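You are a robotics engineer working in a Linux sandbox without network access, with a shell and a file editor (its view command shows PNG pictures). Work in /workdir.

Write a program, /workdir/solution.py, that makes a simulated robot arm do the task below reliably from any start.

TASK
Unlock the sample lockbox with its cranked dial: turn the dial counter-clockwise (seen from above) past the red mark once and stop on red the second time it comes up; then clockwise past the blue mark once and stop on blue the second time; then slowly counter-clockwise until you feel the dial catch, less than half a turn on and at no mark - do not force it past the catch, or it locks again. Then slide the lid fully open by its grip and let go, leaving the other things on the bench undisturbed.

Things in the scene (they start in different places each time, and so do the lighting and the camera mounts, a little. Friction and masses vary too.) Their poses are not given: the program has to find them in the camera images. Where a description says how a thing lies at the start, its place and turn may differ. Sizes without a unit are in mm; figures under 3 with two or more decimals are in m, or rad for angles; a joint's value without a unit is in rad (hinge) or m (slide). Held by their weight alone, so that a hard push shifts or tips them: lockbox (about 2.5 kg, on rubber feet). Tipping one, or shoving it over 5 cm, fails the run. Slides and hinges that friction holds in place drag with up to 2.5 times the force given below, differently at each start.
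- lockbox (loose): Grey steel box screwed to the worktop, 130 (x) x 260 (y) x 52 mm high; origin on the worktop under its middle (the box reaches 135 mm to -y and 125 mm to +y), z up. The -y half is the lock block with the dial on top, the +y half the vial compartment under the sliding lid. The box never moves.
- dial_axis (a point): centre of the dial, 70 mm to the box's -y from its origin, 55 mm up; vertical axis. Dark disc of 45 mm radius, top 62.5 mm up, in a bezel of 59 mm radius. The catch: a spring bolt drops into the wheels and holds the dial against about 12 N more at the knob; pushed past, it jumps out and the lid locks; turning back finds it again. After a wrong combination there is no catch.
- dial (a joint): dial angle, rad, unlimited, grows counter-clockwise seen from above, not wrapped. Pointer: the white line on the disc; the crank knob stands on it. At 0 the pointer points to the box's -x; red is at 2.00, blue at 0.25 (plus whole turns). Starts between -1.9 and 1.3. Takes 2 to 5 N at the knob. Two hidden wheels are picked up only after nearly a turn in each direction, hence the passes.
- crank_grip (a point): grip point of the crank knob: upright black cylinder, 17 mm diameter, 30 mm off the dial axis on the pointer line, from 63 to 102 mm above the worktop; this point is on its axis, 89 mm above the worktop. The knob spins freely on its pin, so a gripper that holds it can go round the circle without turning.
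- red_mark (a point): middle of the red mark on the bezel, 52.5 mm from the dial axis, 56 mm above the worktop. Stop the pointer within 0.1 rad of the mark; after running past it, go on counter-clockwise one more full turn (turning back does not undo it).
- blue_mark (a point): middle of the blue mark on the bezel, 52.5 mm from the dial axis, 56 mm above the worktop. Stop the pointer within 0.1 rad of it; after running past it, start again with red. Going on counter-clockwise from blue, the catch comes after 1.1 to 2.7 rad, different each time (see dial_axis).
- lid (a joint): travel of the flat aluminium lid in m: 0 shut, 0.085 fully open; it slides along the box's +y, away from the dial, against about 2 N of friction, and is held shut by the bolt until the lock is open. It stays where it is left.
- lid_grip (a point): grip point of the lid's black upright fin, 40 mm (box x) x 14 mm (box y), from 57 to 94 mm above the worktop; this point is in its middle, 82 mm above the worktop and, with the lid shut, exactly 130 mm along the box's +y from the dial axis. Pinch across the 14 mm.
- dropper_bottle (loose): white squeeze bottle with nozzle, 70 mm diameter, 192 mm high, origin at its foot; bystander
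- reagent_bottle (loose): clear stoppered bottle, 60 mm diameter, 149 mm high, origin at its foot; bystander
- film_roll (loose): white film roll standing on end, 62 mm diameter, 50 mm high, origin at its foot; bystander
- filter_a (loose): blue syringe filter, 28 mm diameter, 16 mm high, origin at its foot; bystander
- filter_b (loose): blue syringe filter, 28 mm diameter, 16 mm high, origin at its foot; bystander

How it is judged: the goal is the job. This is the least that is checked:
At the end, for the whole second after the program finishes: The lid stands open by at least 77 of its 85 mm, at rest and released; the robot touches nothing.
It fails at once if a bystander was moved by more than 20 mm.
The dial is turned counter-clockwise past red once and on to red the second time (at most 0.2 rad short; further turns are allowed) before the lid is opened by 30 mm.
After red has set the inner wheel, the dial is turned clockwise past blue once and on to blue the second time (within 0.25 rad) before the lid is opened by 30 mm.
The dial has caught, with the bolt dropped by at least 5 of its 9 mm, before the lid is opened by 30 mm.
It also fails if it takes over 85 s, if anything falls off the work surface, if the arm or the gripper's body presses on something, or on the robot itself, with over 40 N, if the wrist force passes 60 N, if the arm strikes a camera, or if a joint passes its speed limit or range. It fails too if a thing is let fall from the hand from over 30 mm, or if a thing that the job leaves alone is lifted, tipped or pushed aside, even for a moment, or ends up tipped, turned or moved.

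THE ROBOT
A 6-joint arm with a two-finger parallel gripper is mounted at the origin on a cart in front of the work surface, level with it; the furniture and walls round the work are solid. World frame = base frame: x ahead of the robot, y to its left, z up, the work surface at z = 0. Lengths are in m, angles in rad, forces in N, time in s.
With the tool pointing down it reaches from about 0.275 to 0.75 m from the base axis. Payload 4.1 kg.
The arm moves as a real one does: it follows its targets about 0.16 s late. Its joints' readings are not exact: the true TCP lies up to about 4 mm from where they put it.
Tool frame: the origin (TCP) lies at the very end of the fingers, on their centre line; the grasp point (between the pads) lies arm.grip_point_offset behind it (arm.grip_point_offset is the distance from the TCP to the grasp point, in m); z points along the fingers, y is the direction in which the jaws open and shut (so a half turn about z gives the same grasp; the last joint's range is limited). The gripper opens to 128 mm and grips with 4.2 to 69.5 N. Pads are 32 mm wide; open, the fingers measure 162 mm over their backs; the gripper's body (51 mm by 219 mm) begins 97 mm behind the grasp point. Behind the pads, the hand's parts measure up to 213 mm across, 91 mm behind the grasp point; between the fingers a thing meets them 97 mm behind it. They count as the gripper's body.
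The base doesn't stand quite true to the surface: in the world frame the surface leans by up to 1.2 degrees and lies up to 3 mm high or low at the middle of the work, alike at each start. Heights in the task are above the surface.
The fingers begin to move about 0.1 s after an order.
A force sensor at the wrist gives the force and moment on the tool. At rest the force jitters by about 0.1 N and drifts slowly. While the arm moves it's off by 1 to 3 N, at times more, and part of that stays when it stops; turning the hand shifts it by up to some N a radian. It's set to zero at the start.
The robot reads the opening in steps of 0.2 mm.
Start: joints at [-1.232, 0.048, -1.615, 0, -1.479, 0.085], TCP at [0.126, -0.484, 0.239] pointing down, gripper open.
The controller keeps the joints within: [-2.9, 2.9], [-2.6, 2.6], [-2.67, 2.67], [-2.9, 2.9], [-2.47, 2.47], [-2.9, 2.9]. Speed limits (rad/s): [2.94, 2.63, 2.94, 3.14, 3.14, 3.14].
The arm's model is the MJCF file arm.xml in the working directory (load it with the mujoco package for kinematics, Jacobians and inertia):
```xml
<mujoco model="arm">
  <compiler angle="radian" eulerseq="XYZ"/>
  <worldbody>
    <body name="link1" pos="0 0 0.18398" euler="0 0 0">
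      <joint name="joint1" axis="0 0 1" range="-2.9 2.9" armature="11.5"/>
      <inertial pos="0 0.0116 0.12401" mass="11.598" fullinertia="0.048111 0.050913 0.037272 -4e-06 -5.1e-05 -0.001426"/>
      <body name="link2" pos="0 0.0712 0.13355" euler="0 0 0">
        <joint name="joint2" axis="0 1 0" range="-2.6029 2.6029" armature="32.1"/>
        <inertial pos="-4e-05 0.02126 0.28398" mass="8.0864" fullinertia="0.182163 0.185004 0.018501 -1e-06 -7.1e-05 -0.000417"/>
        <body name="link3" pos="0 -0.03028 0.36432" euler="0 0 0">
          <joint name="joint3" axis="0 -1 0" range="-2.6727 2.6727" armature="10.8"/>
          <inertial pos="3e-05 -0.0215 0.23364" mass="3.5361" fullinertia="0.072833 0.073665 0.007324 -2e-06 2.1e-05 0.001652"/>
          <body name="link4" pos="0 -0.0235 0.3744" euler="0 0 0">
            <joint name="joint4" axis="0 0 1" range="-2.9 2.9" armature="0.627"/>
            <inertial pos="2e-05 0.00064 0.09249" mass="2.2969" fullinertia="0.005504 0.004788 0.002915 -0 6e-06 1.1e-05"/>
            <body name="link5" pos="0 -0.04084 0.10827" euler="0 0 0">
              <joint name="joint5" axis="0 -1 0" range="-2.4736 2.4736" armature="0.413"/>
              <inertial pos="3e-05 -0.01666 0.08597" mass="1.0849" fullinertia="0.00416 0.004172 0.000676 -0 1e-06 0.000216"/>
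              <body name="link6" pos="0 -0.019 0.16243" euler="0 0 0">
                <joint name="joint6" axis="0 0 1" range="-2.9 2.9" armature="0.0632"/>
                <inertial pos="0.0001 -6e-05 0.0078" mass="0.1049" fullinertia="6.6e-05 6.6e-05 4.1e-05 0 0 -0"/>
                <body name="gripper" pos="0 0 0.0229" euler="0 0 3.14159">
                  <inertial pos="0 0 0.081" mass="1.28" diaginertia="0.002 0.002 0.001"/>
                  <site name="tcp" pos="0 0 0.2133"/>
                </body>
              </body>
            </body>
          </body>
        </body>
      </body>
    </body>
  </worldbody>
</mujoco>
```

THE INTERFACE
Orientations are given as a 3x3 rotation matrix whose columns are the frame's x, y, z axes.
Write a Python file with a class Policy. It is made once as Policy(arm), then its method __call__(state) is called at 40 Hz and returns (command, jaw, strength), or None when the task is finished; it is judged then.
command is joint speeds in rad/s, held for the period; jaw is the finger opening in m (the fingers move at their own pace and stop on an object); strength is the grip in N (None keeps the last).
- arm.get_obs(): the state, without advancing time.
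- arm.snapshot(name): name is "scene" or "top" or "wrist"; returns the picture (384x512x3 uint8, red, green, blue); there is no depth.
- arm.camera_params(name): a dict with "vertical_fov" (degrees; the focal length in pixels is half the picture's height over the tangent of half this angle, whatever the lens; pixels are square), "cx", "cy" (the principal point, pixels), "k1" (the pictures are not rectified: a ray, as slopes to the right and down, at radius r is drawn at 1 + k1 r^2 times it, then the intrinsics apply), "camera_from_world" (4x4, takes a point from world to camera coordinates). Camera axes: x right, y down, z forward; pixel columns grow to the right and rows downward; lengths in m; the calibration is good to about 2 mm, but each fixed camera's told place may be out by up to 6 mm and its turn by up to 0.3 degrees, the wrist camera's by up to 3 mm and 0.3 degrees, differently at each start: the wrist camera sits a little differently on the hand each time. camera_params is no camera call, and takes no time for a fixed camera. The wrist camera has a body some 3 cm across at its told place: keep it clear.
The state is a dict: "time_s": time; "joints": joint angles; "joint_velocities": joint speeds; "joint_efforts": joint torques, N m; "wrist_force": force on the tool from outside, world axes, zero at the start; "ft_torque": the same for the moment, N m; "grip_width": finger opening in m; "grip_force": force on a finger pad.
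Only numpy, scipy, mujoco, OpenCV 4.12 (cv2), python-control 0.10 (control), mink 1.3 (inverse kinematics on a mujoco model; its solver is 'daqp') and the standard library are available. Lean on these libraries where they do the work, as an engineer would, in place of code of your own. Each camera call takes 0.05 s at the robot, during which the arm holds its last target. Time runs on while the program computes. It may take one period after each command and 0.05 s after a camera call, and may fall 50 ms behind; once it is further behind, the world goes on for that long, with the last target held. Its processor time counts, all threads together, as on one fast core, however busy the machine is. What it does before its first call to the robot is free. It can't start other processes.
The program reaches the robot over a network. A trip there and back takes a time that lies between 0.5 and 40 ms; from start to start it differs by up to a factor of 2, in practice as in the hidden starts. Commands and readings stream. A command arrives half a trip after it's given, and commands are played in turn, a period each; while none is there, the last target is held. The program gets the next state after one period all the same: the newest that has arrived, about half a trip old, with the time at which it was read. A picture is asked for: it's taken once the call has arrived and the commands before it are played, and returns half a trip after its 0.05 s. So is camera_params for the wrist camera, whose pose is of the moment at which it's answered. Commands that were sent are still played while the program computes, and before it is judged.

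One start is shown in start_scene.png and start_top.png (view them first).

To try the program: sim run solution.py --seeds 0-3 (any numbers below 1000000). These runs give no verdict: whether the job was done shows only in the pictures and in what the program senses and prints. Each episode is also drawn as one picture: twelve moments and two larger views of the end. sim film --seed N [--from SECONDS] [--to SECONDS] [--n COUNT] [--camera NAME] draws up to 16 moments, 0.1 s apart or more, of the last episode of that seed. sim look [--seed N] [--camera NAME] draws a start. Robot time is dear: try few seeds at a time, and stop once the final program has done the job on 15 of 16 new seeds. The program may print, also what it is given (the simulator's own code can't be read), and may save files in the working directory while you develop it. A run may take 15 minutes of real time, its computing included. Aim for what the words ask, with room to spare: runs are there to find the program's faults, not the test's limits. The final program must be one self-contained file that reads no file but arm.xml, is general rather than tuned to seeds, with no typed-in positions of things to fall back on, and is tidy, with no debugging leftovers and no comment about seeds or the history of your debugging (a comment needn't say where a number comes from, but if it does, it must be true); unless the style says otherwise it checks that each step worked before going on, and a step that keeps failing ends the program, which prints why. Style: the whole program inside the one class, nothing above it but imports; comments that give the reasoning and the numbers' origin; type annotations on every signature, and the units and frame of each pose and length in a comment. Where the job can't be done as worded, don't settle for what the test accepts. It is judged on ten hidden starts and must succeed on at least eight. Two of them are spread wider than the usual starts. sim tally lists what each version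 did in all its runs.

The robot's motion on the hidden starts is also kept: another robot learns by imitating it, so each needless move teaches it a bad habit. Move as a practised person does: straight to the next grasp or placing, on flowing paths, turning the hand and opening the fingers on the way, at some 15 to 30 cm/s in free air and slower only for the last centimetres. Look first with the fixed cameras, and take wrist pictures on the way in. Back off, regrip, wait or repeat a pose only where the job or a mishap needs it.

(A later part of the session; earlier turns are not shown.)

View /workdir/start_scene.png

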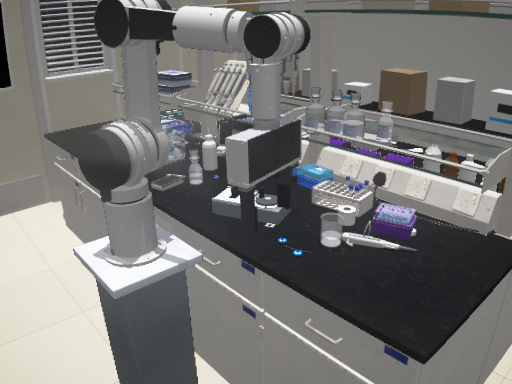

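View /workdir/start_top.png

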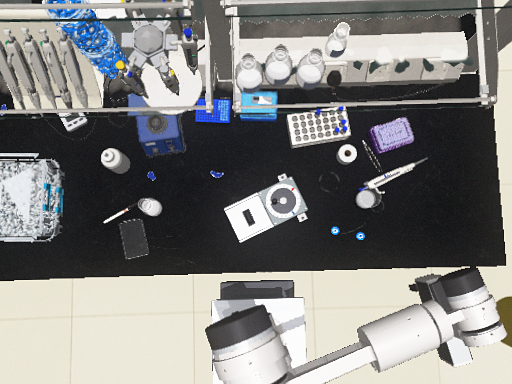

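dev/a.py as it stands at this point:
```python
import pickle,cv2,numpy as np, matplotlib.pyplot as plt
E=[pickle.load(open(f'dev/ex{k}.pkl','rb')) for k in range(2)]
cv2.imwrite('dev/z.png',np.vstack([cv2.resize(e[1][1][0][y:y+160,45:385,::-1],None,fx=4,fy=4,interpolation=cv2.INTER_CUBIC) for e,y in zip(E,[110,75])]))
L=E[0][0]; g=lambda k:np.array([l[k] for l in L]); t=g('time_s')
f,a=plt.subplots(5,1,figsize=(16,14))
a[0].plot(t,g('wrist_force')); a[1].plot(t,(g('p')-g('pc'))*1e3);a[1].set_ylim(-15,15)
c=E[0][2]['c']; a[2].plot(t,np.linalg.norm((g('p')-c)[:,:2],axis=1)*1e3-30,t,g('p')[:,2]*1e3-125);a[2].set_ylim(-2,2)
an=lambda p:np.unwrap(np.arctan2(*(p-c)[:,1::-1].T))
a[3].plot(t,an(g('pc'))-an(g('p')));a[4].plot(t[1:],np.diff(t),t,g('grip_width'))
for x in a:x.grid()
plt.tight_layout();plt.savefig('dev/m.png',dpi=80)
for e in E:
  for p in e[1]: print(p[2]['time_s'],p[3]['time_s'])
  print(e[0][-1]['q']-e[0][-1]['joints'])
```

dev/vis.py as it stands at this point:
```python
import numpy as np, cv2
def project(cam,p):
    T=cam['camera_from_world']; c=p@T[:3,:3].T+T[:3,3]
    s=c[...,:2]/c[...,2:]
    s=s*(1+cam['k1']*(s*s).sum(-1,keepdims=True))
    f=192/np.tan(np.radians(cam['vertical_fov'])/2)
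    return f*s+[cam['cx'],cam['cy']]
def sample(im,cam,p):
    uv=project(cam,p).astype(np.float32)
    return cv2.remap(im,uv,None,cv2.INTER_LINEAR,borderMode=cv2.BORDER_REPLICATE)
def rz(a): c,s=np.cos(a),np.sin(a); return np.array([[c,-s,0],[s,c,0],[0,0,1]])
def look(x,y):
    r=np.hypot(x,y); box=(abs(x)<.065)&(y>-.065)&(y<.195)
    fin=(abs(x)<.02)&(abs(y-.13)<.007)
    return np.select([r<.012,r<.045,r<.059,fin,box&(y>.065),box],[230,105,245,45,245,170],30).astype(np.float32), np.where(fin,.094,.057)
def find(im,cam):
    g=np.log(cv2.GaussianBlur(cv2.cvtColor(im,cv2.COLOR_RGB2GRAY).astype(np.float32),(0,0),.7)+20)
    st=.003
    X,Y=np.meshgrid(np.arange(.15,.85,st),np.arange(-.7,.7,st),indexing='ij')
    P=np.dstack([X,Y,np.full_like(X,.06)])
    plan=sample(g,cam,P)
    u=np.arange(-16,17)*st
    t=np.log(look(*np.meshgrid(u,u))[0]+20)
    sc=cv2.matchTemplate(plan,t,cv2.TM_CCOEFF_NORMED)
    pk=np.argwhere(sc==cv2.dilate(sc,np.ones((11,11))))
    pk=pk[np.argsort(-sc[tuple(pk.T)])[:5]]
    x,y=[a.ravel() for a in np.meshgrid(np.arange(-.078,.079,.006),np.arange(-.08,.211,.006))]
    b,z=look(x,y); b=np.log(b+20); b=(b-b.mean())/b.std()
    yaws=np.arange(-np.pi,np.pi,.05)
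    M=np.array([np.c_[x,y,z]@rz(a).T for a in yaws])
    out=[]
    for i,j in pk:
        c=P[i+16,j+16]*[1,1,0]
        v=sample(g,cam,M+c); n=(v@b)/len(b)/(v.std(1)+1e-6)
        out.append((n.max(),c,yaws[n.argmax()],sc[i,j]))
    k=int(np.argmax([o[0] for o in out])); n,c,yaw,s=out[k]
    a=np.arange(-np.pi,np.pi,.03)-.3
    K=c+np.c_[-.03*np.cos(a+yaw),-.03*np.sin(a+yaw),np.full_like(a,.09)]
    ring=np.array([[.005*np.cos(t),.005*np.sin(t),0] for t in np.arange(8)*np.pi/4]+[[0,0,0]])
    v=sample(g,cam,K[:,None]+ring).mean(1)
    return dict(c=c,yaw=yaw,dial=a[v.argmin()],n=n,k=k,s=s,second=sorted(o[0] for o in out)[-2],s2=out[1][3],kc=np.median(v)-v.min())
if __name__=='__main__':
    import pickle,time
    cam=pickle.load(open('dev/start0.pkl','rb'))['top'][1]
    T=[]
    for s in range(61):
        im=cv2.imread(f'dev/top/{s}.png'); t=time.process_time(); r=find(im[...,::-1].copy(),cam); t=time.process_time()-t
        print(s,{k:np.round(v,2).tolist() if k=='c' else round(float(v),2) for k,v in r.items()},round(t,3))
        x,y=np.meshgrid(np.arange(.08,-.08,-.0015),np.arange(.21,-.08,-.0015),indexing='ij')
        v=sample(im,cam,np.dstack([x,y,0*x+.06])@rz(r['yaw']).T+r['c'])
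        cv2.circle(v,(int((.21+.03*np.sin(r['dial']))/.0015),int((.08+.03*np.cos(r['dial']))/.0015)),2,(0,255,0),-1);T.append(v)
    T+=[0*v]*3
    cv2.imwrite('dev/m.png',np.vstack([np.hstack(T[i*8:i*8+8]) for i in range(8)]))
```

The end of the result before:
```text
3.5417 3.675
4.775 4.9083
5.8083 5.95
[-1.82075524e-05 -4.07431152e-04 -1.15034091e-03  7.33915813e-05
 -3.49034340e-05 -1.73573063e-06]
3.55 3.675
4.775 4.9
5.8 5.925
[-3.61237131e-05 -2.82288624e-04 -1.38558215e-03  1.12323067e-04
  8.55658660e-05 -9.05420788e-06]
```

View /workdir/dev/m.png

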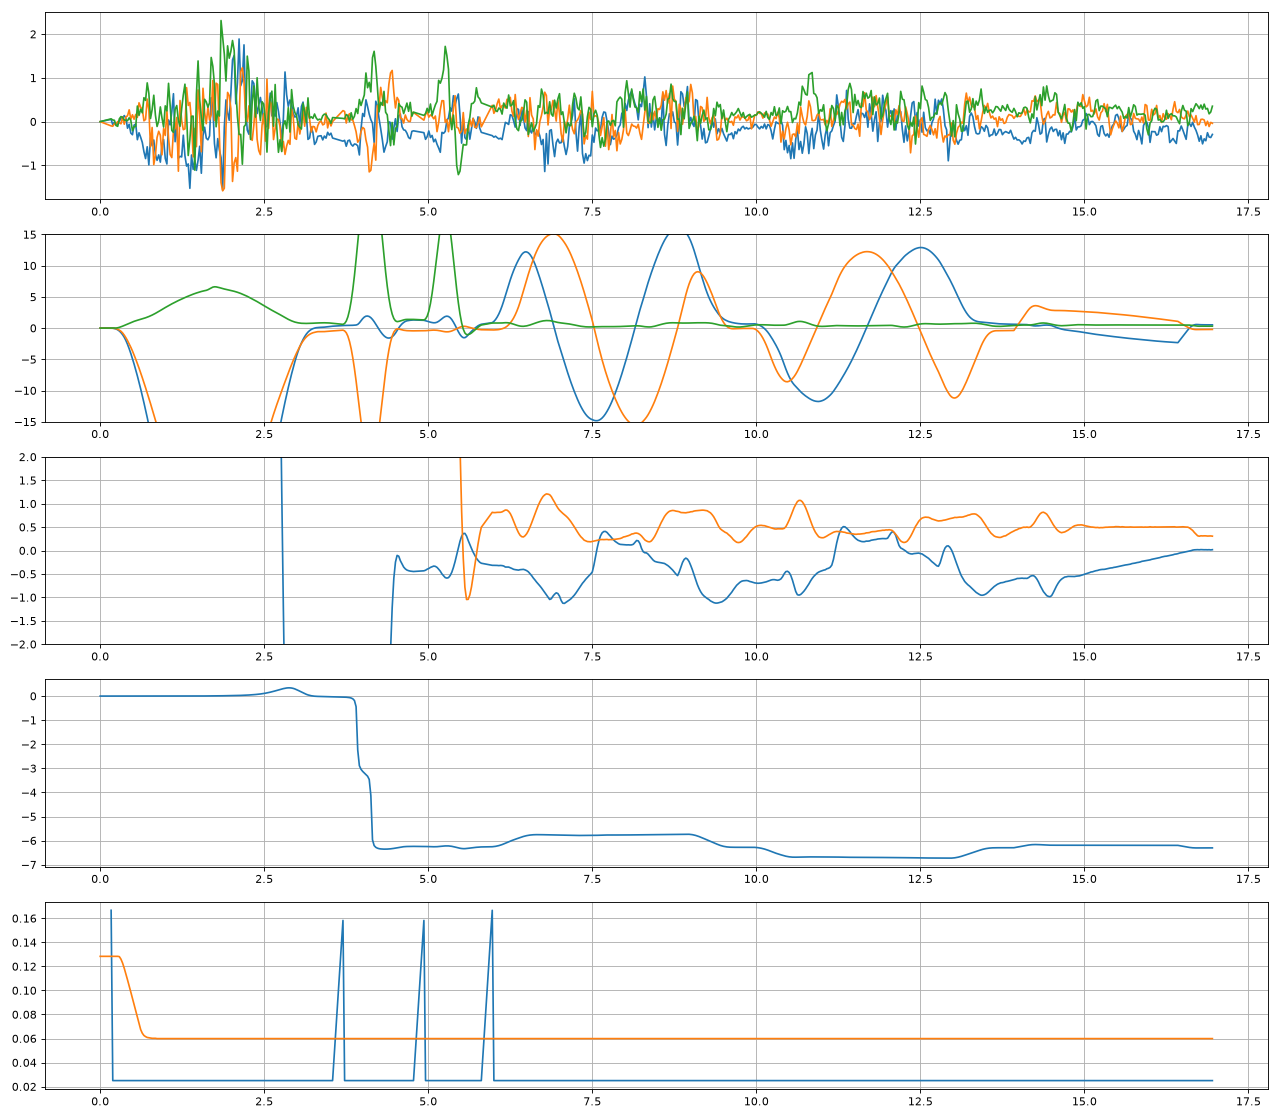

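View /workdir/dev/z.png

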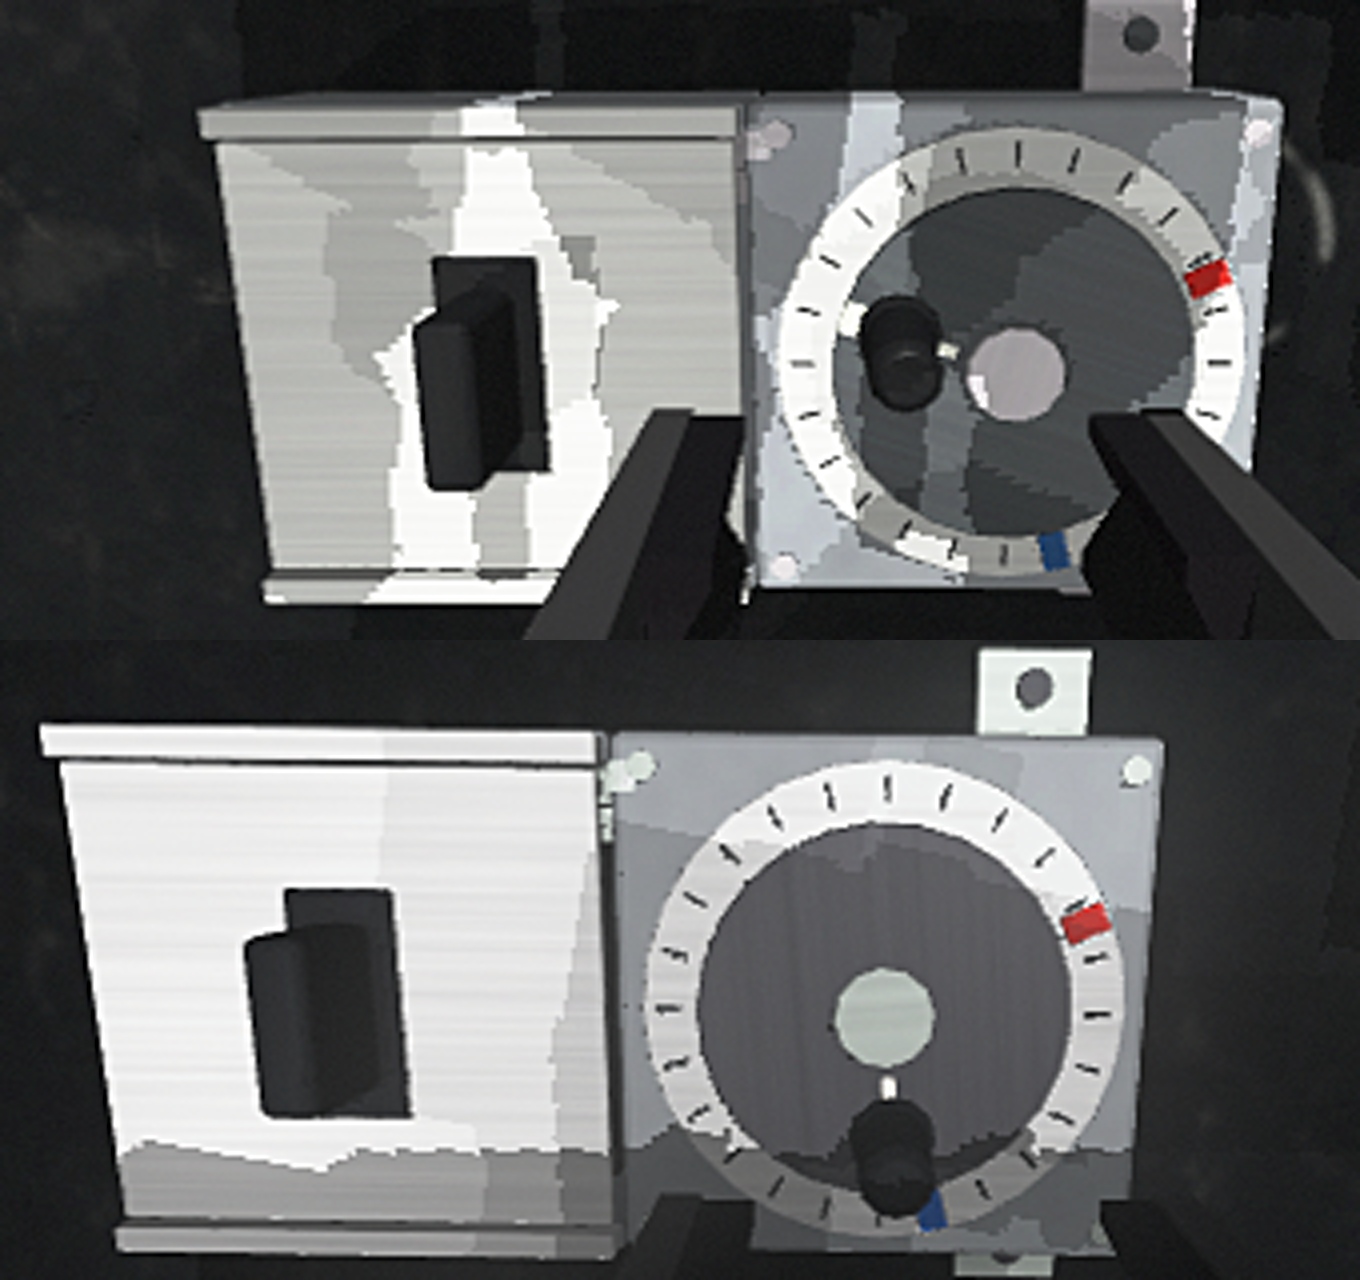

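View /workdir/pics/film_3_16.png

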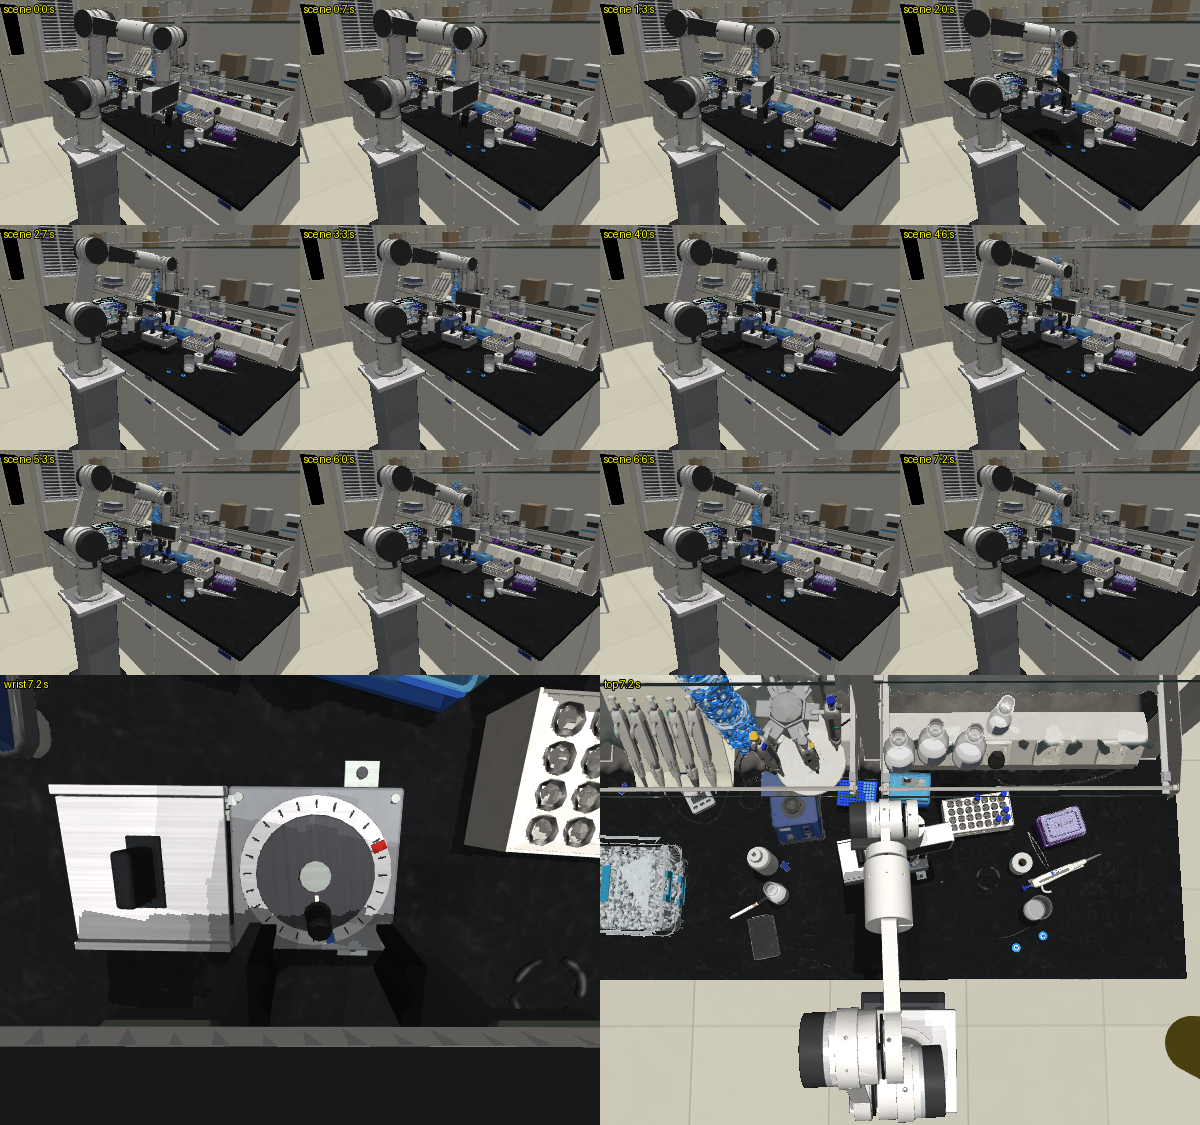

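```bash
cd /workdir; cat > solution.py <<'E'
from collections.abc import Callable, Generator, Iterator

import cv2
import mujoco
import numpy as np
from scipy.interpolate import BPoly
from scipy.optimize import least_squares
from scipy.spatial.transform import Rotation


class Policy:
    DT = 0.025
    CRANK = 0.030
    DISC_R, DISC_Z = 0.045, 0.0625
    BEZEL_R, BEZEL_Z = 0.059, 0.0555
    KNOB_R, KNOB_TOP, KNOB_GRIP_Z = 0.0085, 0.102, 0.089
    HALF_WIDTH, NEAR_END, FAR_END, LID_Z = 0.065, -0.065, 0.195, 0.057
    FIN_Y, FIN_THICK, FIN_TOP, FIN_GRIP_Z = 0.130, 0.014, 0.094, 0.082
    RED, BLUE, MARK_R = 2.0, 0.25, 0.0525
    HUB_R = 0.012

    @staticmethod
    def _rz(yaw: float) -> np.ndarray:
        c, s = np.cos(yaw), np.sin(yaw)
        return np.array([[c, -s, 0.0], [s, c, 0.0], [0.0, 0.0, 1.0]])

    @staticmethod
    def _pointer(angle: float | np.ndarray) -> np.ndarray:
        return np.stack([-np.cos(angle), -np.sin(angle), np.zeros_like(angle)], axis=-1)

    @staticmethod
    def _project(camera: dict, points: np.ndarray) -> np.ndarray:
        pose = camera["camera_from_world"]
        local = points @ pose[:3, :3].T + pose[:3, 3]
        slope = local[..., :2] / local[..., 2:]
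        slope = slope * (1 + camera["k1"] * (slope**2).sum(-1, keepdims=True))
        focal = 192 / np.tan(np.radians(camera["vertical_fov"]) / 2)
        return focal * slope + [camera["cx"], camera["cy"]]

    def _sample(self, image: np.ndarray, camera: dict, points: np.ndarray) -> np.ndarray:
        pixels = self._project(camera, points).astype(np.float32)
        return cv2.remap(image, pixels, None, cv2.INTER_LINEAR, borderMode=cv2.BORDER_REPLICATE)

    @staticmethod
    def _log_grey(image: np.ndarray) -> np.ndarray:
        grey = cv2.cvtColor(image, cv2.COLOR_RGB2GRAY).astype(np.float32)
        return cv2.GaussianBlur(grey, (0, 0), 0.6)

    def _fit_box(self, grey, camera, origin, yaw):
        ring = self._pointer(np.linspace(0, 2 * np.pi, 48, endpoint=False))
        points, darker = [self.DISC_R * ring + [0, 0, self.DISC_Z]], [-ring]
        for side in (-1, 1):
            points.append(np.linspace([side * self.HALF_WIDTH, 0.075, self.LID_Z], [side * self.HALF_WIDTH, 0.18, self.LID_Z], 14))
            darker.append(np.tile([side, 0, 0], (14, 1)))
        points, darker = np.vstack(points), np.vstack(darker)
        pose = np.r_[origin, yaw]
        place = lambda pose, p: p @ self._rz(pose[3]).T + pose[:3]
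        for reach in (0.018, 0.005, 0.003):
            steps = np.linspace(-reach, reach, 49)
            lines = place(pose, points[:, None] + steps[:, None] * darker[:, None])
            drop = -np.gradient(self._sample(grey, camera, lines), axis=1)
            seen = self._project(camera, lines[np.arange(len(lines)), drop.argmax(1)])
            along = self._project(camera, place(pose, points + 0.001*np.cross(darker,[0,0,1]))) - self._project(camera, place(pose, points))
            normal = along[:, ::-1] * [1, -1] / np.linalg.norm(along, axis=1, keepdims=True)
            fit = least_squares(lambda x: ((self._project(camera, place(x, points)) - seen) * normal).sum(1), pose, loss="cauchy", f_scale=reach * 150, x_scale=[1, 1, 1, 10], max_nfev=12)
            pose = fit.x
        return pose, fit.fun, seen

    def _find_knob(self, grey, camera, origin, yaw):
        angles = np.arange(-2.2, 1.6, 0.01)
        eye = np.linalg.inv(camera["camera_from_world"])[:3, 3]
        foot = origin + self.CRANK * self._pointer(angles + yaw) + [0, 0, self.DISC_Z]
        ring = self._pointer(np.linspace(0, 2 * np.pi, 32, endpoint=False))
        far = (foot - eye) @ ring.T > 0
        axis = foot[:, None] + far[..., None] * np.array([0, 0, self.KNOB_TOP - self.DISC_Z])
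        inner, outer = (np.log(20+self._sample(grey, camera, axis + (self.KNOB_R + d) * ring)) for d in (-0.0015, 0.0025))
        score = np.clip(outer - inner, -0.5, 0.5).mean(1) - inner.mean(1)
        return angles[score.argmax()], score
E
cat > dev/b.py <<'E'
import sys;sys.path.insert(0,'.')
import pickle,cv2,numpy as np,time,mujoco, matplotlib.pyplot as plt
from solution import Policy
np.set_printoptions(precision=4,suppress=True,linewidth=150)
P=Policy.__new__(Policy)
m=mujoco.MjModel.from_xml_path('arm.xml');d=mujoco.MjData(m)
f,ax=plt.subplots(4,3,figsize=(18,14))
for k in range(2):
  L,pics,r,top=pickle.load(open(f'dev/ex{k}.pkl','rb'))
  for j,(im,cam,s0,s1) in enumerate(pics):
    d.qpos[:]=s1['joints'];mujoco.mj_forward(m,d);T=np.eye(4);T[:3,:3]=d.site_xmat[0].reshape(3,3);T[:3,3]=d.site_xpos[0]
    t=time.process_time();g=P._log_grey(im);pose,res,seen=P._fit_box(g,cam,r['c'],r['yaw']);a,sc=P._find_knob(g,cam,pose[:3],pose[3])
    print(pose,round(a,3),(abs(res)<1).mean(),time.process_time()-t,np.linalg.inv(cam['camera_from_world']@T)[:3,3],[np.median(x).round(2) for x in np.split(res,[48,62])])
    A=ax[2*k,j];A.imshow(im);A.plot(*seen.T,'g.',ms=3)
    for p in [P._pointer(pose[3]+2)*.0525+[0,0,.056],P._pointer(pose[3]+.25)*.0525+[0,0,.056],P._pointer(pose[3]+a)*.03+[0,0,.102],P._pointer(pose[3]+a)*.016+[0,0,.063],P._rz(pose[3])@[0,.13,.094],P._rz(pose[3])@[0,.195,.057]]: A.plot(*P._project(cam,pose[:3]+p),'y+')
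    c=P._project(cam,pose[:3]+[0,0,.06]);A.set_xlim(c[0]-230,c[0]+80);A.set_ylim(c[1]+80,c[1]-80);ax[2*k+1,j].plot(sc)
plt.tight_layout();plt.savefig('dev/m.png',dpi=90)
E
python dev/b.py
```

View /workdir/dev/m.png

```text
[ 0.5169 -0.2042  0.0035  0.2232] -1.95 0.7236842105263158 0.025192971999999925 [ 0.0755 -0.0156 -0.1939] [np.float64(0.03), np.float64(0.47), np.float64(-0.03)]
[ 0.5176 -0.2043  0.0036  0.1711] -1.89 0.8421052631578947 0.015847626000000004 [ 0.0755 -0.0156 -0.1939] [np.float64(0.18), np.float64(0.33), np.float64(0.18)]
[ 0.5181 -0.2041  0.0046  0.2181] -1.94 0.6710526315789473 0.01743841699999993 [ 0.0755 -0.0156 -0.1939] [np.float64(0.09), np.float64(0.33), np.float64(0.09)]
[ 0.6237 -0.0067  0.0031  0.196 ] 0.07 0.9605263157894737 0.013926188999999978 [ 0.0755 -0.0156 -0.1939] [np.float64(0.07), np.float64(0.02), np.float64(0.11)]
[ 0.6243 -0.0065  0.004   0.1964] 0.07 0.9736842105263158 0.011271701999999939 [ 0.0755 -0.0156 -0.1939] [np.float64(0.13), np.float64(0.15), np.float64(0.27)]
[ 0.6247 -0.0064  0.0044  0.1993] 0.07 0.9342105263157895 0.013966349000000156 [ 0.0755 -0.0156 -0.1939] [np.float64(0.05), np.float64(0.14), np.float64(0.24)]
```

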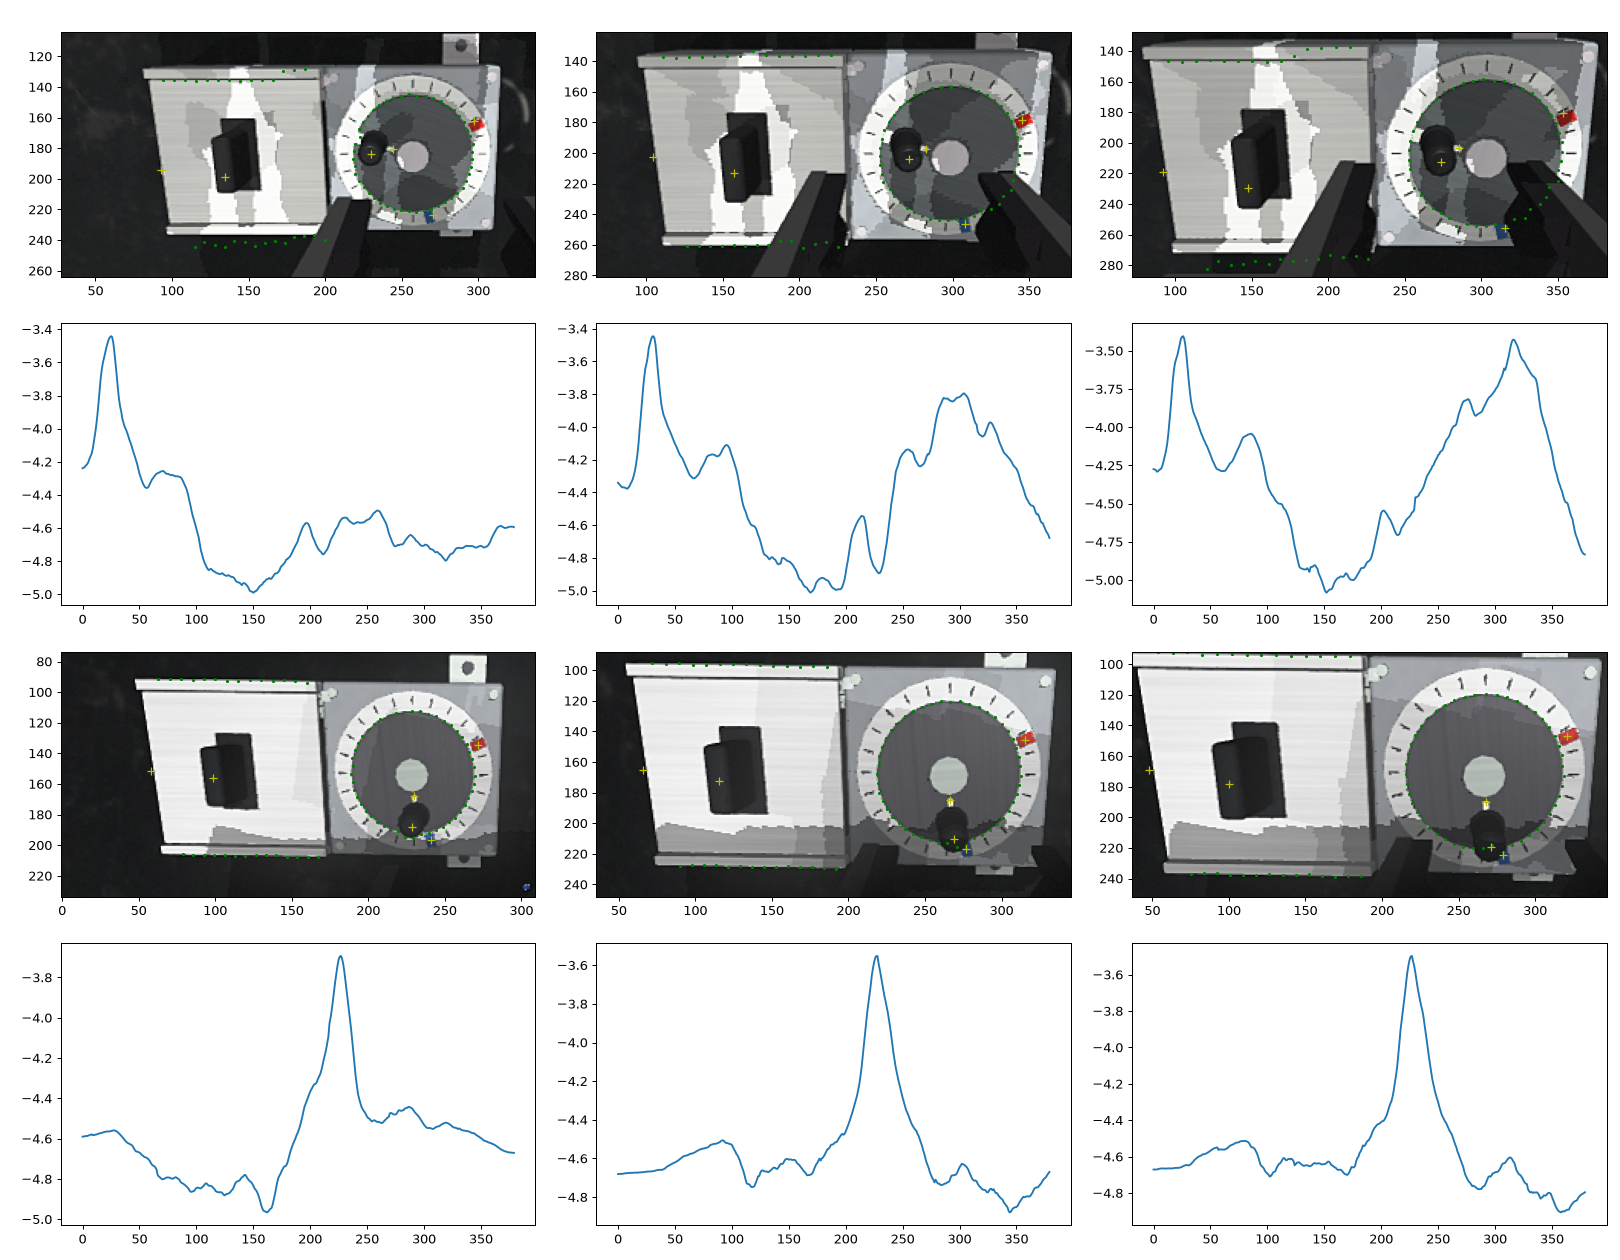

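```bash
cd /workdir; cat > solution.py <<'E'
from collections.abc import Generator, Iterator
from typing import Any

import cv2
import mujoco
import numpy as np
from scipy.interpolate import BPoly, CubicHermiteSpline
from scipy.ndimage import gaussian_filter1d
from scipy.optimize import least_squares
from scipy.spatial.transform import Rotation


class Policy:
    Command = tuple[np.ndarray, float, float]
    DT = 0.025
    CRANK = 0.030
    HUB_R, DISC_R, BEZEL_R, DISC_Z = 0.012, 0.045, 0.059, 0.0625
    KNOB_R, KNOB_TOP, KNOB_GRIP_Z = 0.0085, 0.102, 0.089
    HALF_WIDTH, FAR_END, LID_Z = 0.065, 0.195, 0.057
    FIN_Y, FIN_THICK, FIN_TOP, FIN_GRIP_Z = 0.130, 0.014, 0.094, 0.082
    RED, BLUE, MARK_R, MARK_Z = 2.0, 0.25, 0.0525, 0.056
    LID_TRAVEL = 0.085
    JAW_OPEN = 0.045
    GRIP_STIFFNESS = 10000.0

    def __init__(self, arm: Any) -> None:
        self.arm = arm
        self.model = mujoco.MjModel.from_xml_path("arm.xml")
        self.data = mujoco.MjData(self.model)
        cv2.setNumThreads(1)
        self.state = arm.get_obs()
        self.joint_target = self.state["joints"].copy()
        self.tcp, turn = self._forward(self.joint_target)
        self.target = self.tcp
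        self.hand_yaw = np.arctan2(turn[1, 0], turn[0, 0])
        self.jaw, self.strength = self.JAW_OPEN, 10.0
        self.force = np.zeros(3)
        self.force_zero = np.zeros(3)
        self.origin, self.yaw, self.dial = np.zeros(3), 0.0, 0.0
        self.centre, self.centre_cov = np.zeros(3), np.eye(2)
        self.dial_target = 0.0
        self.job = self._job()

    def __call__(self, state: dict) -> Command | None:
        self.state = state
        self.tcp = self._forward(state["joints"])[0]
        self.force = state["wrist_force"] - self.force_zero
        return next(self.job, None)

    def _job(self) -> Iterator[Command]:
        self._survey()
        yield from self._reach_knob()
        yield from self._pinch(2 * self.KNOB_R)
        yield from self._unlock()
        yield from self._release()
        yield from self._hop(self._fin())
        yield from self._pinch(self.FIN_THICK)
        yield from self._slide()
        yield from self._release()
        yield from self._travel([self.target + [0, 0, 0.05]])

    def _reach_knob(self) -> Iterator[Command]:
        camera = self.arm.camera_params("wrist")
        camera_from_tool = camera["camera_from_world"] @ self._tool_pose(self.state["joints"])
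        view = self.origin + self._rz(self.yaw) @ [-0.04, -0.05, 0.175]
        heading = self._knob() + [0, 0, 0.085] - view
        yield from self._travel([view - heading, view], end_speed=0.1)
        before = self.state
        image = self.arm.snapshot("wrist")
        after = self.arm.get_obs()
        joints = CubicHermiteSpline(*([before[key], after[key]] for key in ("time_s", "joints", "joint_velocities")))
        camera["camera_from_world"] = camera_from_tool @ np.linalg.inv(self._tool_pose(joints(after["time_s"] - 0.05)))
        self.dbg = (image, dict(camera), before, after, camera_from_tool, self.origin, self.yaw, self.dial)
        print(self._inspect(image, camera))
        knob = self._knob()
        yield from self._travel([view + 0.4 * heading, knob + [0, 0, 0.085], knob + [0, 0, 0.055], knob], start_speed=0.1)

    def _knob(self) -> np.ndarray:
        return self.origin + self.CRANK * self._pointer(self.yaw + self.dial) + [0, 0, self.KNOB_GRIP_Z - self.arm.grip_point_offset]

    def _fin(self) -> np.ndarray:
        return self.origin + self._rz(self.yaw) @ [0, self.FIN_Y, self.FIN_GRIP_Z - self.arm.grip_point_offset]

    def _pinch(self, width: float) -> Generator[Command, None, bool]:
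        self.jaw, self.strength = 0.0, 8.0
        readings = []
        for _ in range(8):
            readings.append(self.state["wrist_force"])
            yield self._command(self.target)
        self.force_zero = np.mean(readings[4:], axis=0)
        held = 0
        for _ in range(80):
            yield self._command(self.target + 0.0003 * self.DT * self.force)
            if self.state["grip_width"] < width + 0.002:
                held += 1
                self.strength = min(40.0, self.strength + 4)
            if held > 12:
                break
        return abs(self.state["grip_width"] - width) < 0.003

    def _release(self) -> Iterator[Command]:
        self.jaw = self.JAW_OPEN
        for _ in range(40):
            if self.state["grip_width"] > 0.025:
                return
            yield self._command(self.target)

    def _unlock(self) -> Generator[Command, None, bool]:
        self.centre = self.target - self.CRANK * self._pointer(self.yaw + self.dial)
        self.centre_cov = 0.002**2 * np.eye(2)
        self.dial_target = self.dial
        yield from self._turn_to(self.RED + 2 * np.pi)
        yield from self._turn_to(self.BLUE)
        return (yield from self._feel_catch())

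    def _crank(self, speed: float) -> Command:
        arm = (self.tcp - self.centre)[:2]
        out = arm / np.linalg.norm(arm)
        error = arm @ out - self.CRANK + self.force[:2] @ out / self.GRIP_STIFFNESS
        self.centre_cov += 0.00005**2 * np.eye(2)
        gain = self.centre_cov @ out / (out @ self.centre_cov @ out + 0.004**2)
        self.centre_cov -= np.outer(gain, out @ self.centre_cov)
        self.centre[:2] += gain * error
        self.centre[2] += 0.0001 * self.DT * self.force[2]
        self.dial += self._wrap(np.arctan2(-arm[1], -arm[0]) - self.yaw - self.dial)
        self.dial_target += speed * self.DT
        return self._command(self.centre + self.CRANK * self._pointer(self.yaw + self.dial_target))

    def _turn_to(self, goal: float) -> Iterator[Command]:
        sign = np.sign(goal - self.dial_target)
        speed = 0.0
        while (left := sign * (goal - self.dial_target)) > 1e-6:
            speed = min(speed + 3.0 * self.DT, 2.5, np.sqrt(2 * 3.0 * left), left / self.DT)
            yield self._crank(sign * speed)
        for _ in range(10):
            yield self._crank(0.0)
        print("stop", self.dial - goal, self.centre - self.origin)

    def _feel_catch(self) -> Generator[Command, None, bool]:
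        drags = []
        speed = 0.0
        while self.dial < self.BLUE + 3.0:
            left = max(self.BLUE + 0.9 - self.dial_target, 0)
            speed = min(speed + 3.0 * self.DT, np.sqrt(0.3**2 + 2 * 2.0 * left))
            yield self._crank(speed)
            drags.append(-self.force @ self._pointer(self.yaw + self.dial + np.pi / 2))
            if self.dial > self.BLUE + 0.9 and np.mean(drags[-2:]) > np.median(drags[15:]) + 4:
                print("catch", self.dial, np.median(drags[15:]))
                back = (self.dial - self.dial_target) / (2 * self.DT)
                for s in [back] * 2 + [0] * 12:
                    yield self._crank(s)
                return True
        return False

    def _slide(self) -> Generator[Command, None, float]:
        along = self._rz(self.yaw)[:, 1]
        start, speed = self.tcp, 0.0
        while True:
            sent, moved = (self.target - start) @ along, (self.tcp - start) @ along
            drag = -self.force @ along
            if drag > 10 or sent > self.LID_TRAVEL + 0.006:
                break
            left = max(self.LID_TRAVEL - 0.004 - sent, 0)
            speed = min(speed + 0.15 * self.DT, np.sqrt(0.01**2 + 2 * 0.3 * left))
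            yield self._command(self.target + self.DT * (speed * along + 0.0002 * (self.force + drag * along)))
        print("lid", moved, drag)
        for _ in range(2):
            yield self._command(self.target + (moved - sent) / 2 * along)
        return moved

    def _forward(self, joints: np.ndarray) -> tuple[np.ndarray, np.ndarray]:
        self.data.qpos[:] = joints
        mujoco.mj_kinematics(self.model, self.data)
        site = self.data.site("tcp")
        return site.xpos.copy(), site.xmat.reshape(3, 3).copy()

    def _tool_pose(self, joints: np.ndarray) -> np.ndarray:
        pose = np.eye(4)
        pose[:3, 3], pose[:3, :3] = self._forward(joints)
        return pose

    def _command(self, target: np.ndarray) -> Command:
        wanted = self._rz(self.hand_yaw) @ np.diag([1.0, -1.0, -1.0])
        joints, jacobian = self.joint_target.copy(), np.zeros((6, 6))
        for _ in range(2):
            place, turn = self._forward(joints)
            mujoco.mj_comPos(self.model, self.data)
            mujoco.mj_jacSite(self.model, self.data, jacobian[:3], jacobian[3:], self.model.site("tcp").id)
            error = np.r_[target - place, Rotation.from_matrix(wanted @ turn.T).as_rotvec()]
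            joints += np.linalg.lstsq(jacobian, error, rcond=1e-3)[0]
        speeds = (joints - self.joint_target) / self.DT
        speeds /= max(1.0, np.abs(speeds).max() / 2.0)
        self.joint_target = self.joint_target + speeds * self.DT
        self.target = target
        return speeds, self.jaw, self.strength

    def _travel(self, controls: list[np.ndarray], start_speed: float = 0.0, end_speed: float = 0.0) -> Iterator[Command]:
        curve = BPoly(np.array([self.target, *controls])[:, None], [0, 1])
        knots = np.linspace(0, 1, 200)
        arc = np.r_[0, np.cumsum(np.linalg.norm(np.diff(curve(knots), axis=0), axis=1))]
        first_yaw, done, speed = self.hand_yaw, 0.0, start_speed
        while done < arc[-1]:
            speed = min(speed + 0.6 * self.DT, 0.28, np.sqrt(end_speed**2 + 2 * 0.25 * (arc[-1] - done)))
            done = min(done + speed * self.DT, arc[-1])
            self.hand_yaw = first_yaw + (self.yaw - first_yaw) * np.sin(np.pi / 2 * done / arc[-1])
            yield self._command(curve(np.interp(done, arc, knots)))

    def _hop(self, goal: np.ndarray) -> Iterator[Command]:
        up = np.array([0, 0, 0.04])
        yield from self._travel([self.target + up, self.target + 1.7 * up, goal + 1.7 * up, goal + up, goal])

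    @staticmethod
    def _wrap(angle: float) -> float:
        return (angle + np.pi) % (2 * np.pi) - np.pi

    @staticmethod
    def _rz(yaw: float) -> np.ndarray:
        c, s = np.cos(yaw), np.sin(yaw)
        return np.array([[c, -s, 0.0], [s, c, 0.0], [0.0, 0.0, 1.0]])

    @staticmethod
    def _pointer(angle: float | np.ndarray) -> np.ndarray:
        return np.stack([-np.cos(angle), -np.sin(angle), np.zeros_like(angle)], axis=-1)

    @staticmethod
    def _project(camera: dict, points: np.ndarray) -> np.ndarray:
        pose = camera["camera_from_world"]
        local = points @ pose[:3, :3].T + pose[:3, 3]
        slope = local[..., :2] / local[..., 2:]
        slope = slope * (1 + camera["k1"] * (slope**2).sum(-1, keepdims=True))
        focal = 192 / np.tan(np.radians(camera["vertical_fov"]) / 2)
        return focal * slope + [camera["cx"], camera["cy"]]

    def _sample(self, image: np.ndarray, camera: dict, points: np.ndarray) -> np.ndarray:
        pixels = self._project(camera, points).astype(np.float32)
        return cv2.remap(image, pixels, None, cv2.INTER_LINEAR, borderMode=cv2.BORDER_REPLICATE)

    @staticmethod
    def _log_grey(image: np.ndarray) -> np.ndarray:
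        grey = cv2.cvtColor(image, cv2.COLOR_RGB2GRAY).astype(np.float32)
        return cv2.GaussianBlur(np.log(grey + 30), (0, 0), 0.6)

    def _sketch(self, x: np.ndarray, y: np.ndarray) -> np.ndarray:
        r = np.hypot(x, y)
        box = (abs(x) < self.HALF_WIDTH) & (y > -self.HALF_WIDTH) & (y < self.FAR_END)
        fin = (abs(x) < 0.02) & (abs(y - self.FIN_Y) < self.FIN_THICK / 2)
        parts = [r < self.HUB_R, r < self.DISC_R, r < self.BEZEL_R, fin, box & (y > self.HALF_WIDTH), box]
        return np.log(np.select(parts, [230, 105, 245, 45, 245, 170], 30) + 30).astype(np.float32)

    def _survey(self) -> bool:
        camera = self.arm.camera_params("top")
        grey = self._log_grey(self.arm.snapshot("top"))
        x, y = np.mgrid[0.2:0.85:0.003, -0.7:0.7:0.003]
        plan = np.dstack([x, y, np.full_like(x, self.DISC_Z)])
        dial = self._sketch(*(0.003 * np.mgrid[-16:17, -16:17]))
        match = cv2.matchTemplate(self._sample(grey, camera, plan), dial, cv2.TM_CCOEFF_NORMED)
        peaks = np.argwhere(match == cv2.dilate(match, np.ones((11, 11))))
        peaks = peaks[np.argsort(-match[tuple(peaks.T)])[:3]]
        x, y = np.mgrid[-0.078:0.079:0.006, -0.08:0.211:0.006].reshape(2, -1)
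        sketch = self._sketch(x, y)[None]
        yaws = np.arange(-np.pi, np.pi, 0.04)
        turned = np.array([np.c_[x, y, np.full_like(x, self.LID_Z)] @ self._rz(yaw).T for yaw in yaws])
        origins = plan[tuple(peaks.T + 16)] * [1, 1, 0]
        scores = np.hstack([cv2.matchTemplate(self._sample(grey, camera, turned + origin), sketch, cv2.TM_CCOEFF_NORMED) for origin in origins])
        best_yaw, best_origin = np.unravel_index(scores.argmax(), scores.shape)
        self.origin, self.yaw = origins[best_origin], yaws[best_yaw]
        self.dial, contrast = self._find_knob(grey, camera, np.arange(-2.2, 1.6, 0.03))
        self.q = scores.max(), contrast
        return scores.max() > 0.65

    def _inspect(self, image: np.ndarray, camera: dict) -> bool:
        grey = self._log_grey(image)
        share = self._fit_edges(grey, camera)
        self.dial, contrast = self._find_knob(grey, camera, np.arange(-2.2, 1.6, 0.01))
        angles = self.RED + np.arange(-0.4, 0.4, 0.01)
        arc = self.origin + self.MARK_R * self._pointer(self.yaw + angles) + [0, 0, self.MARK_Z]
        colour = self._sample(image, camera, arc[None])[0].astype(float)
        red = colour[:, 0] > 1.5 * colour[:, 1:].max(1)
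        self.q = share, contrast, angles[red].mean() - self.RED
        return share > 0.7 and contrast > 0.1 and red.any() and abs(angles[red].mean() - self.RED) < 0.05

    def _fit_edges(self, grey: np.ndarray, camera: dict) -> float:
        ring = self._pointer(np.linspace(0, 2 * np.pi, 48, endpoint=False))
        side = np.linspace([self.HALF_WIDTH, 0.075, self.LID_Z], [self.HALF_WIDTH, 0.18, self.LID_Z], 14)
        points = np.vstack([self.DISC_R * ring + [0, 0, self.DISC_Z], side, side * [-1, 1, 1]])
        darker = np.vstack([-ring, np.repeat([[1, 0, 0], [-1, 0, 0]], len(side), axis=0)])

        def place(pose: np.ndarray, local: np.ndarray) -> np.ndarray:
            return local @ self._rz(pose[3]).T + pose[:3]

        def misfit(pose: np.ndarray, seen: np.ndarray, normal: np.ndarray) -> np.ndarray:
            return ((self._project(camera, place(pose, points)) - seen) * normal).sum(1)

        pose = np.r_[self.origin, self.yaw]
        for reach in (0.020, 0.008, 0.003):
            lines = place(pose, points[:, None] + np.linspace(-reach, reach, 49)[:, None] * darker[:, None])
            slope = gaussian_filter1d(self._sample(grey, camera, lines), 4, axis=1, order=1, mode="nearest")
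            seen = self._project(camera, lines[np.arange(len(lines)), slope.argmin(1)])
            normal = self._project(camera, lines[:, -1]) - self._project(camera, lines[:, 0])
            normal /= np.linalg.norm(normal, axis=1, keepdims=True)
            fit = least_squares(misfit, pose, args=(seen, normal), loss="cauchy", f_scale=150 * reach, max_nfev=12)
            pose = fit.x
        self.origin, self.yaw = pose[:3], pose[3]
        return np.mean(abs(fit.fun) < 1.0)

    def _find_knob(self, grey: np.ndarray, camera: dict, angles: np.ndarray) -> tuple[float, float]:
        eye = np.linalg.inv(camera["camera_from_world"])[:3, 3]
        foot = self.origin + self.CRANK * self._pointer(angles + self.yaw) + [0, 0, self.DISC_Z]
        ring = self._pointer(np.linspace(0, 2 * np.pi, 32, endpoint=False))
        far = (foot - eye) @ ring.T > 0
        axis = foot[:, None] + far[..., None] * np.array([0, 0, self.KNOB_TOP - self.DISC_Z])
        inner, outer = (self._sample(grey, camera, axis + (self.KNOB_R + gap) * ring) for gap in (-0.002, 0.0025))
        score = np.clip(outer - inner, -0.5, 0.5).mean(1) - inner.mean(1)
        return angles[score.argmax()], score.max() - np.median(score)
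E
cat > dev/wrap.py <<'E'

import pickle,os
_P=Policy
class Policy(_P):
    def __init__(s,arm):
        s.log=[];s.extra={};super().__init__(arm)
    def __call__(s,st):
        try: r=super().__call__(st)
        except Exception:
            import traceback;print(traceback.format_exc());r=None
        g=s.job;ph=[]
        while g is not None and hasattr(g,'gi_code'): ph.append(g.gi_code.co_name);g=g.gi_yieldfrom
        s.log.append(dict(st,p=s.tcp.copy(),pc=s.target.copy(),F=s.force.copy(),c=s.centre.copy(),dial=s.dial,dt=s.dial_target,yaw=s.yaw,o=s.origin.copy(),ph=ph))
        if r is None:
            k=len(os.listdir('dev/logs'));print('log',k);pickle.dump((s.log,s.extra,getattr(s,'dbg',None)),open(f'dev/logs/{k}.pkl','wb'))
        return r
    def _inspect(s,image,camera):
        s.extra['pic']=(image,dict(camera),s.origin,s.yaw,s.dial);return super()._inspect(image,camera)
E
mkdir -p dev/logs; cat > dev/b.py <<'E'
import sys;sys.path.insert(0,'.')
import pickle,cv2,numpy as np,time,vis
from solution import Policy
np.set_printoptions(precision=4,suppress=True,linewidth=150)
P=Policy.__new__(Policy)
for k in range(2):
  L,pics,r,top=pickle.load(open(f'dev/ex{k}.pkl','rb'))
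  for j,(im,cam,s0,s1) in enumerate(pics):
    o=[]
    for n in range(20):
      P.origin,P.yaw,P.dial=r['c']+np.random.uniform(-.012,.012,3),r['yaw']+np.random.uniform(-.04,.04),r['dial']
      ok=P._inspect(im,cam);o.append([ok,*P.origin,P.yaw,P.dial,*getattr(P,'q',[])])
    print(np.mean(o,0),np.ptp(o,0)[1:6])
cam=pickle.load(open('dev/start0.pkl','rb'))['top'][1]
class A:
  camera_params=lambda s,n:cam
  snapshot=lambda s,n:im
P.arm=A();o=[]
for s in range(61):
  im=cv2.imread(f'dev/top/{s}.png')[...,::-1].copy();r=vis.find(im,cam);ok=P._survey();o.append([ok,P.yaw-r['yaw'],P.dial-r['dial'],*getattr(P,'q',[])])
print(np.min(o,0),np.max(o,0))
E
python dev/b.py
cat > dev/pl.py <<'E'
import pickle,sys,numpy as np, matplotlib.pyplot as plt
ks=sys.argv[1:]
f,A=plt.subplots(5,len(ks),figsize=(max(16,8*len(ks)),14),squeeze=False)
for k,a in zip(ks,A.T):
  L=pickle.load(open(f'dev/logs/{k}.pkl','rb'))[0]; g=lambda k:np.array([l[k] for l in L]); t=g('time_s')
  an=g('dial')+g('yaw');u=-np.c_[np.cos(an),np.sin(an)];v=np.c_[-u[:,1],u[:,0]];F=g('F');dr=-(F[:,:2]*v).sum(1)
  a[0].plot(t,(F[:,:2]*u).sum(1),label='rad');a[0].plot(t,dr,label='drag');a[0].plot(t,F[:,2],label='z');a[0].legend()
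  c=(g('c')-g('o')-[0,0,.0775])*1e3;a[1].plot(t,c);a[1].plot(t,np.linalg.norm((g('p')-g('c'))[:,:2],axis=1)*1e3-30);a[1].set_ylim(-5,5)
  a[2].plot(t,g('grip_width')*1e3,t,g('grip_force'),t[1:],np.linalg.norm(np.diff(g('p'),axis=0),axis=1)/np.maximum(np.diff(t),.01)*100);a[2].set_ylim(0,50)
  i=np.where(['_feel_catch' in l['ph'] for l in L])[0]
  if len(i):
    s=slice(i[-1]-45,i[-1]+25);d0=g('dial')[i[-1]];a[3].plot(t[s],dr[s],'.-',t[s],(g('dial')[s]-d0)*30,t[s],(g('dt')[s]-d0)*30)
  i=np.where(['_slide' in l['ph'] for l in L])[0]
  if len(i):
    y=L[-1]['yaw'];R=np.array([[np.cos(y),-np.sin(y),0],[np.sin(y),np.cos(y),0],[0,0,1]]);s=slice(i[0]-40,None);a[4].plot(t[s],F[s]@R,t[s],(g('p')[s]-g('p')[i[0]])@R[:,1]*100)
  for x in a:x.grid()
plt.tight_layout();plt.savefig('dev/m.png',dpi=80)
E
```

```text
[ 1.      0.5172 -0.204   0.0045  0.1645 -1.88    0.8553  1.1099 -0.0192] [0.0001 0.     0.0002 0.0004 0.    ]
[ 1.      0.518  -0.2039  0.0049  0.1635 -1.8785  0.7237  0.8022 -0.0237] [0.0001 0.0001 0.0003 0.0057 0.01  ]
[ 0.55    0.5183 -0.2039  0.0054  0.1579 -1.8735  0.7125  0.8249 -0.0142] [0.0001 0.0001 0.0005 0.0107 0.02  ]
[ 1.      0.6237 -0.0065  0.0027  0.1971  0.08    0.9737  0.869  -0.005 ] [0.     0.     0.0002 0.0003 0.    ]
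[ 1.      0.6245 -0.0065  0.0041  0.1972  0.07    0.9868  1.0134 -0.01  ] [0.     0.     0.0001 0.0003 0.    ]
[ 1.      0.6247 -0.0063  0.0044  0.1982  0.07    0.9737  1.071  -0.01  ] [0.     0.     0.0001 0.0004 0.    ]
[ 1.     -0.04   -0.2884  0.8454  0.4679] [1.     0.05   0.2816 0.9229 1.3121]
```

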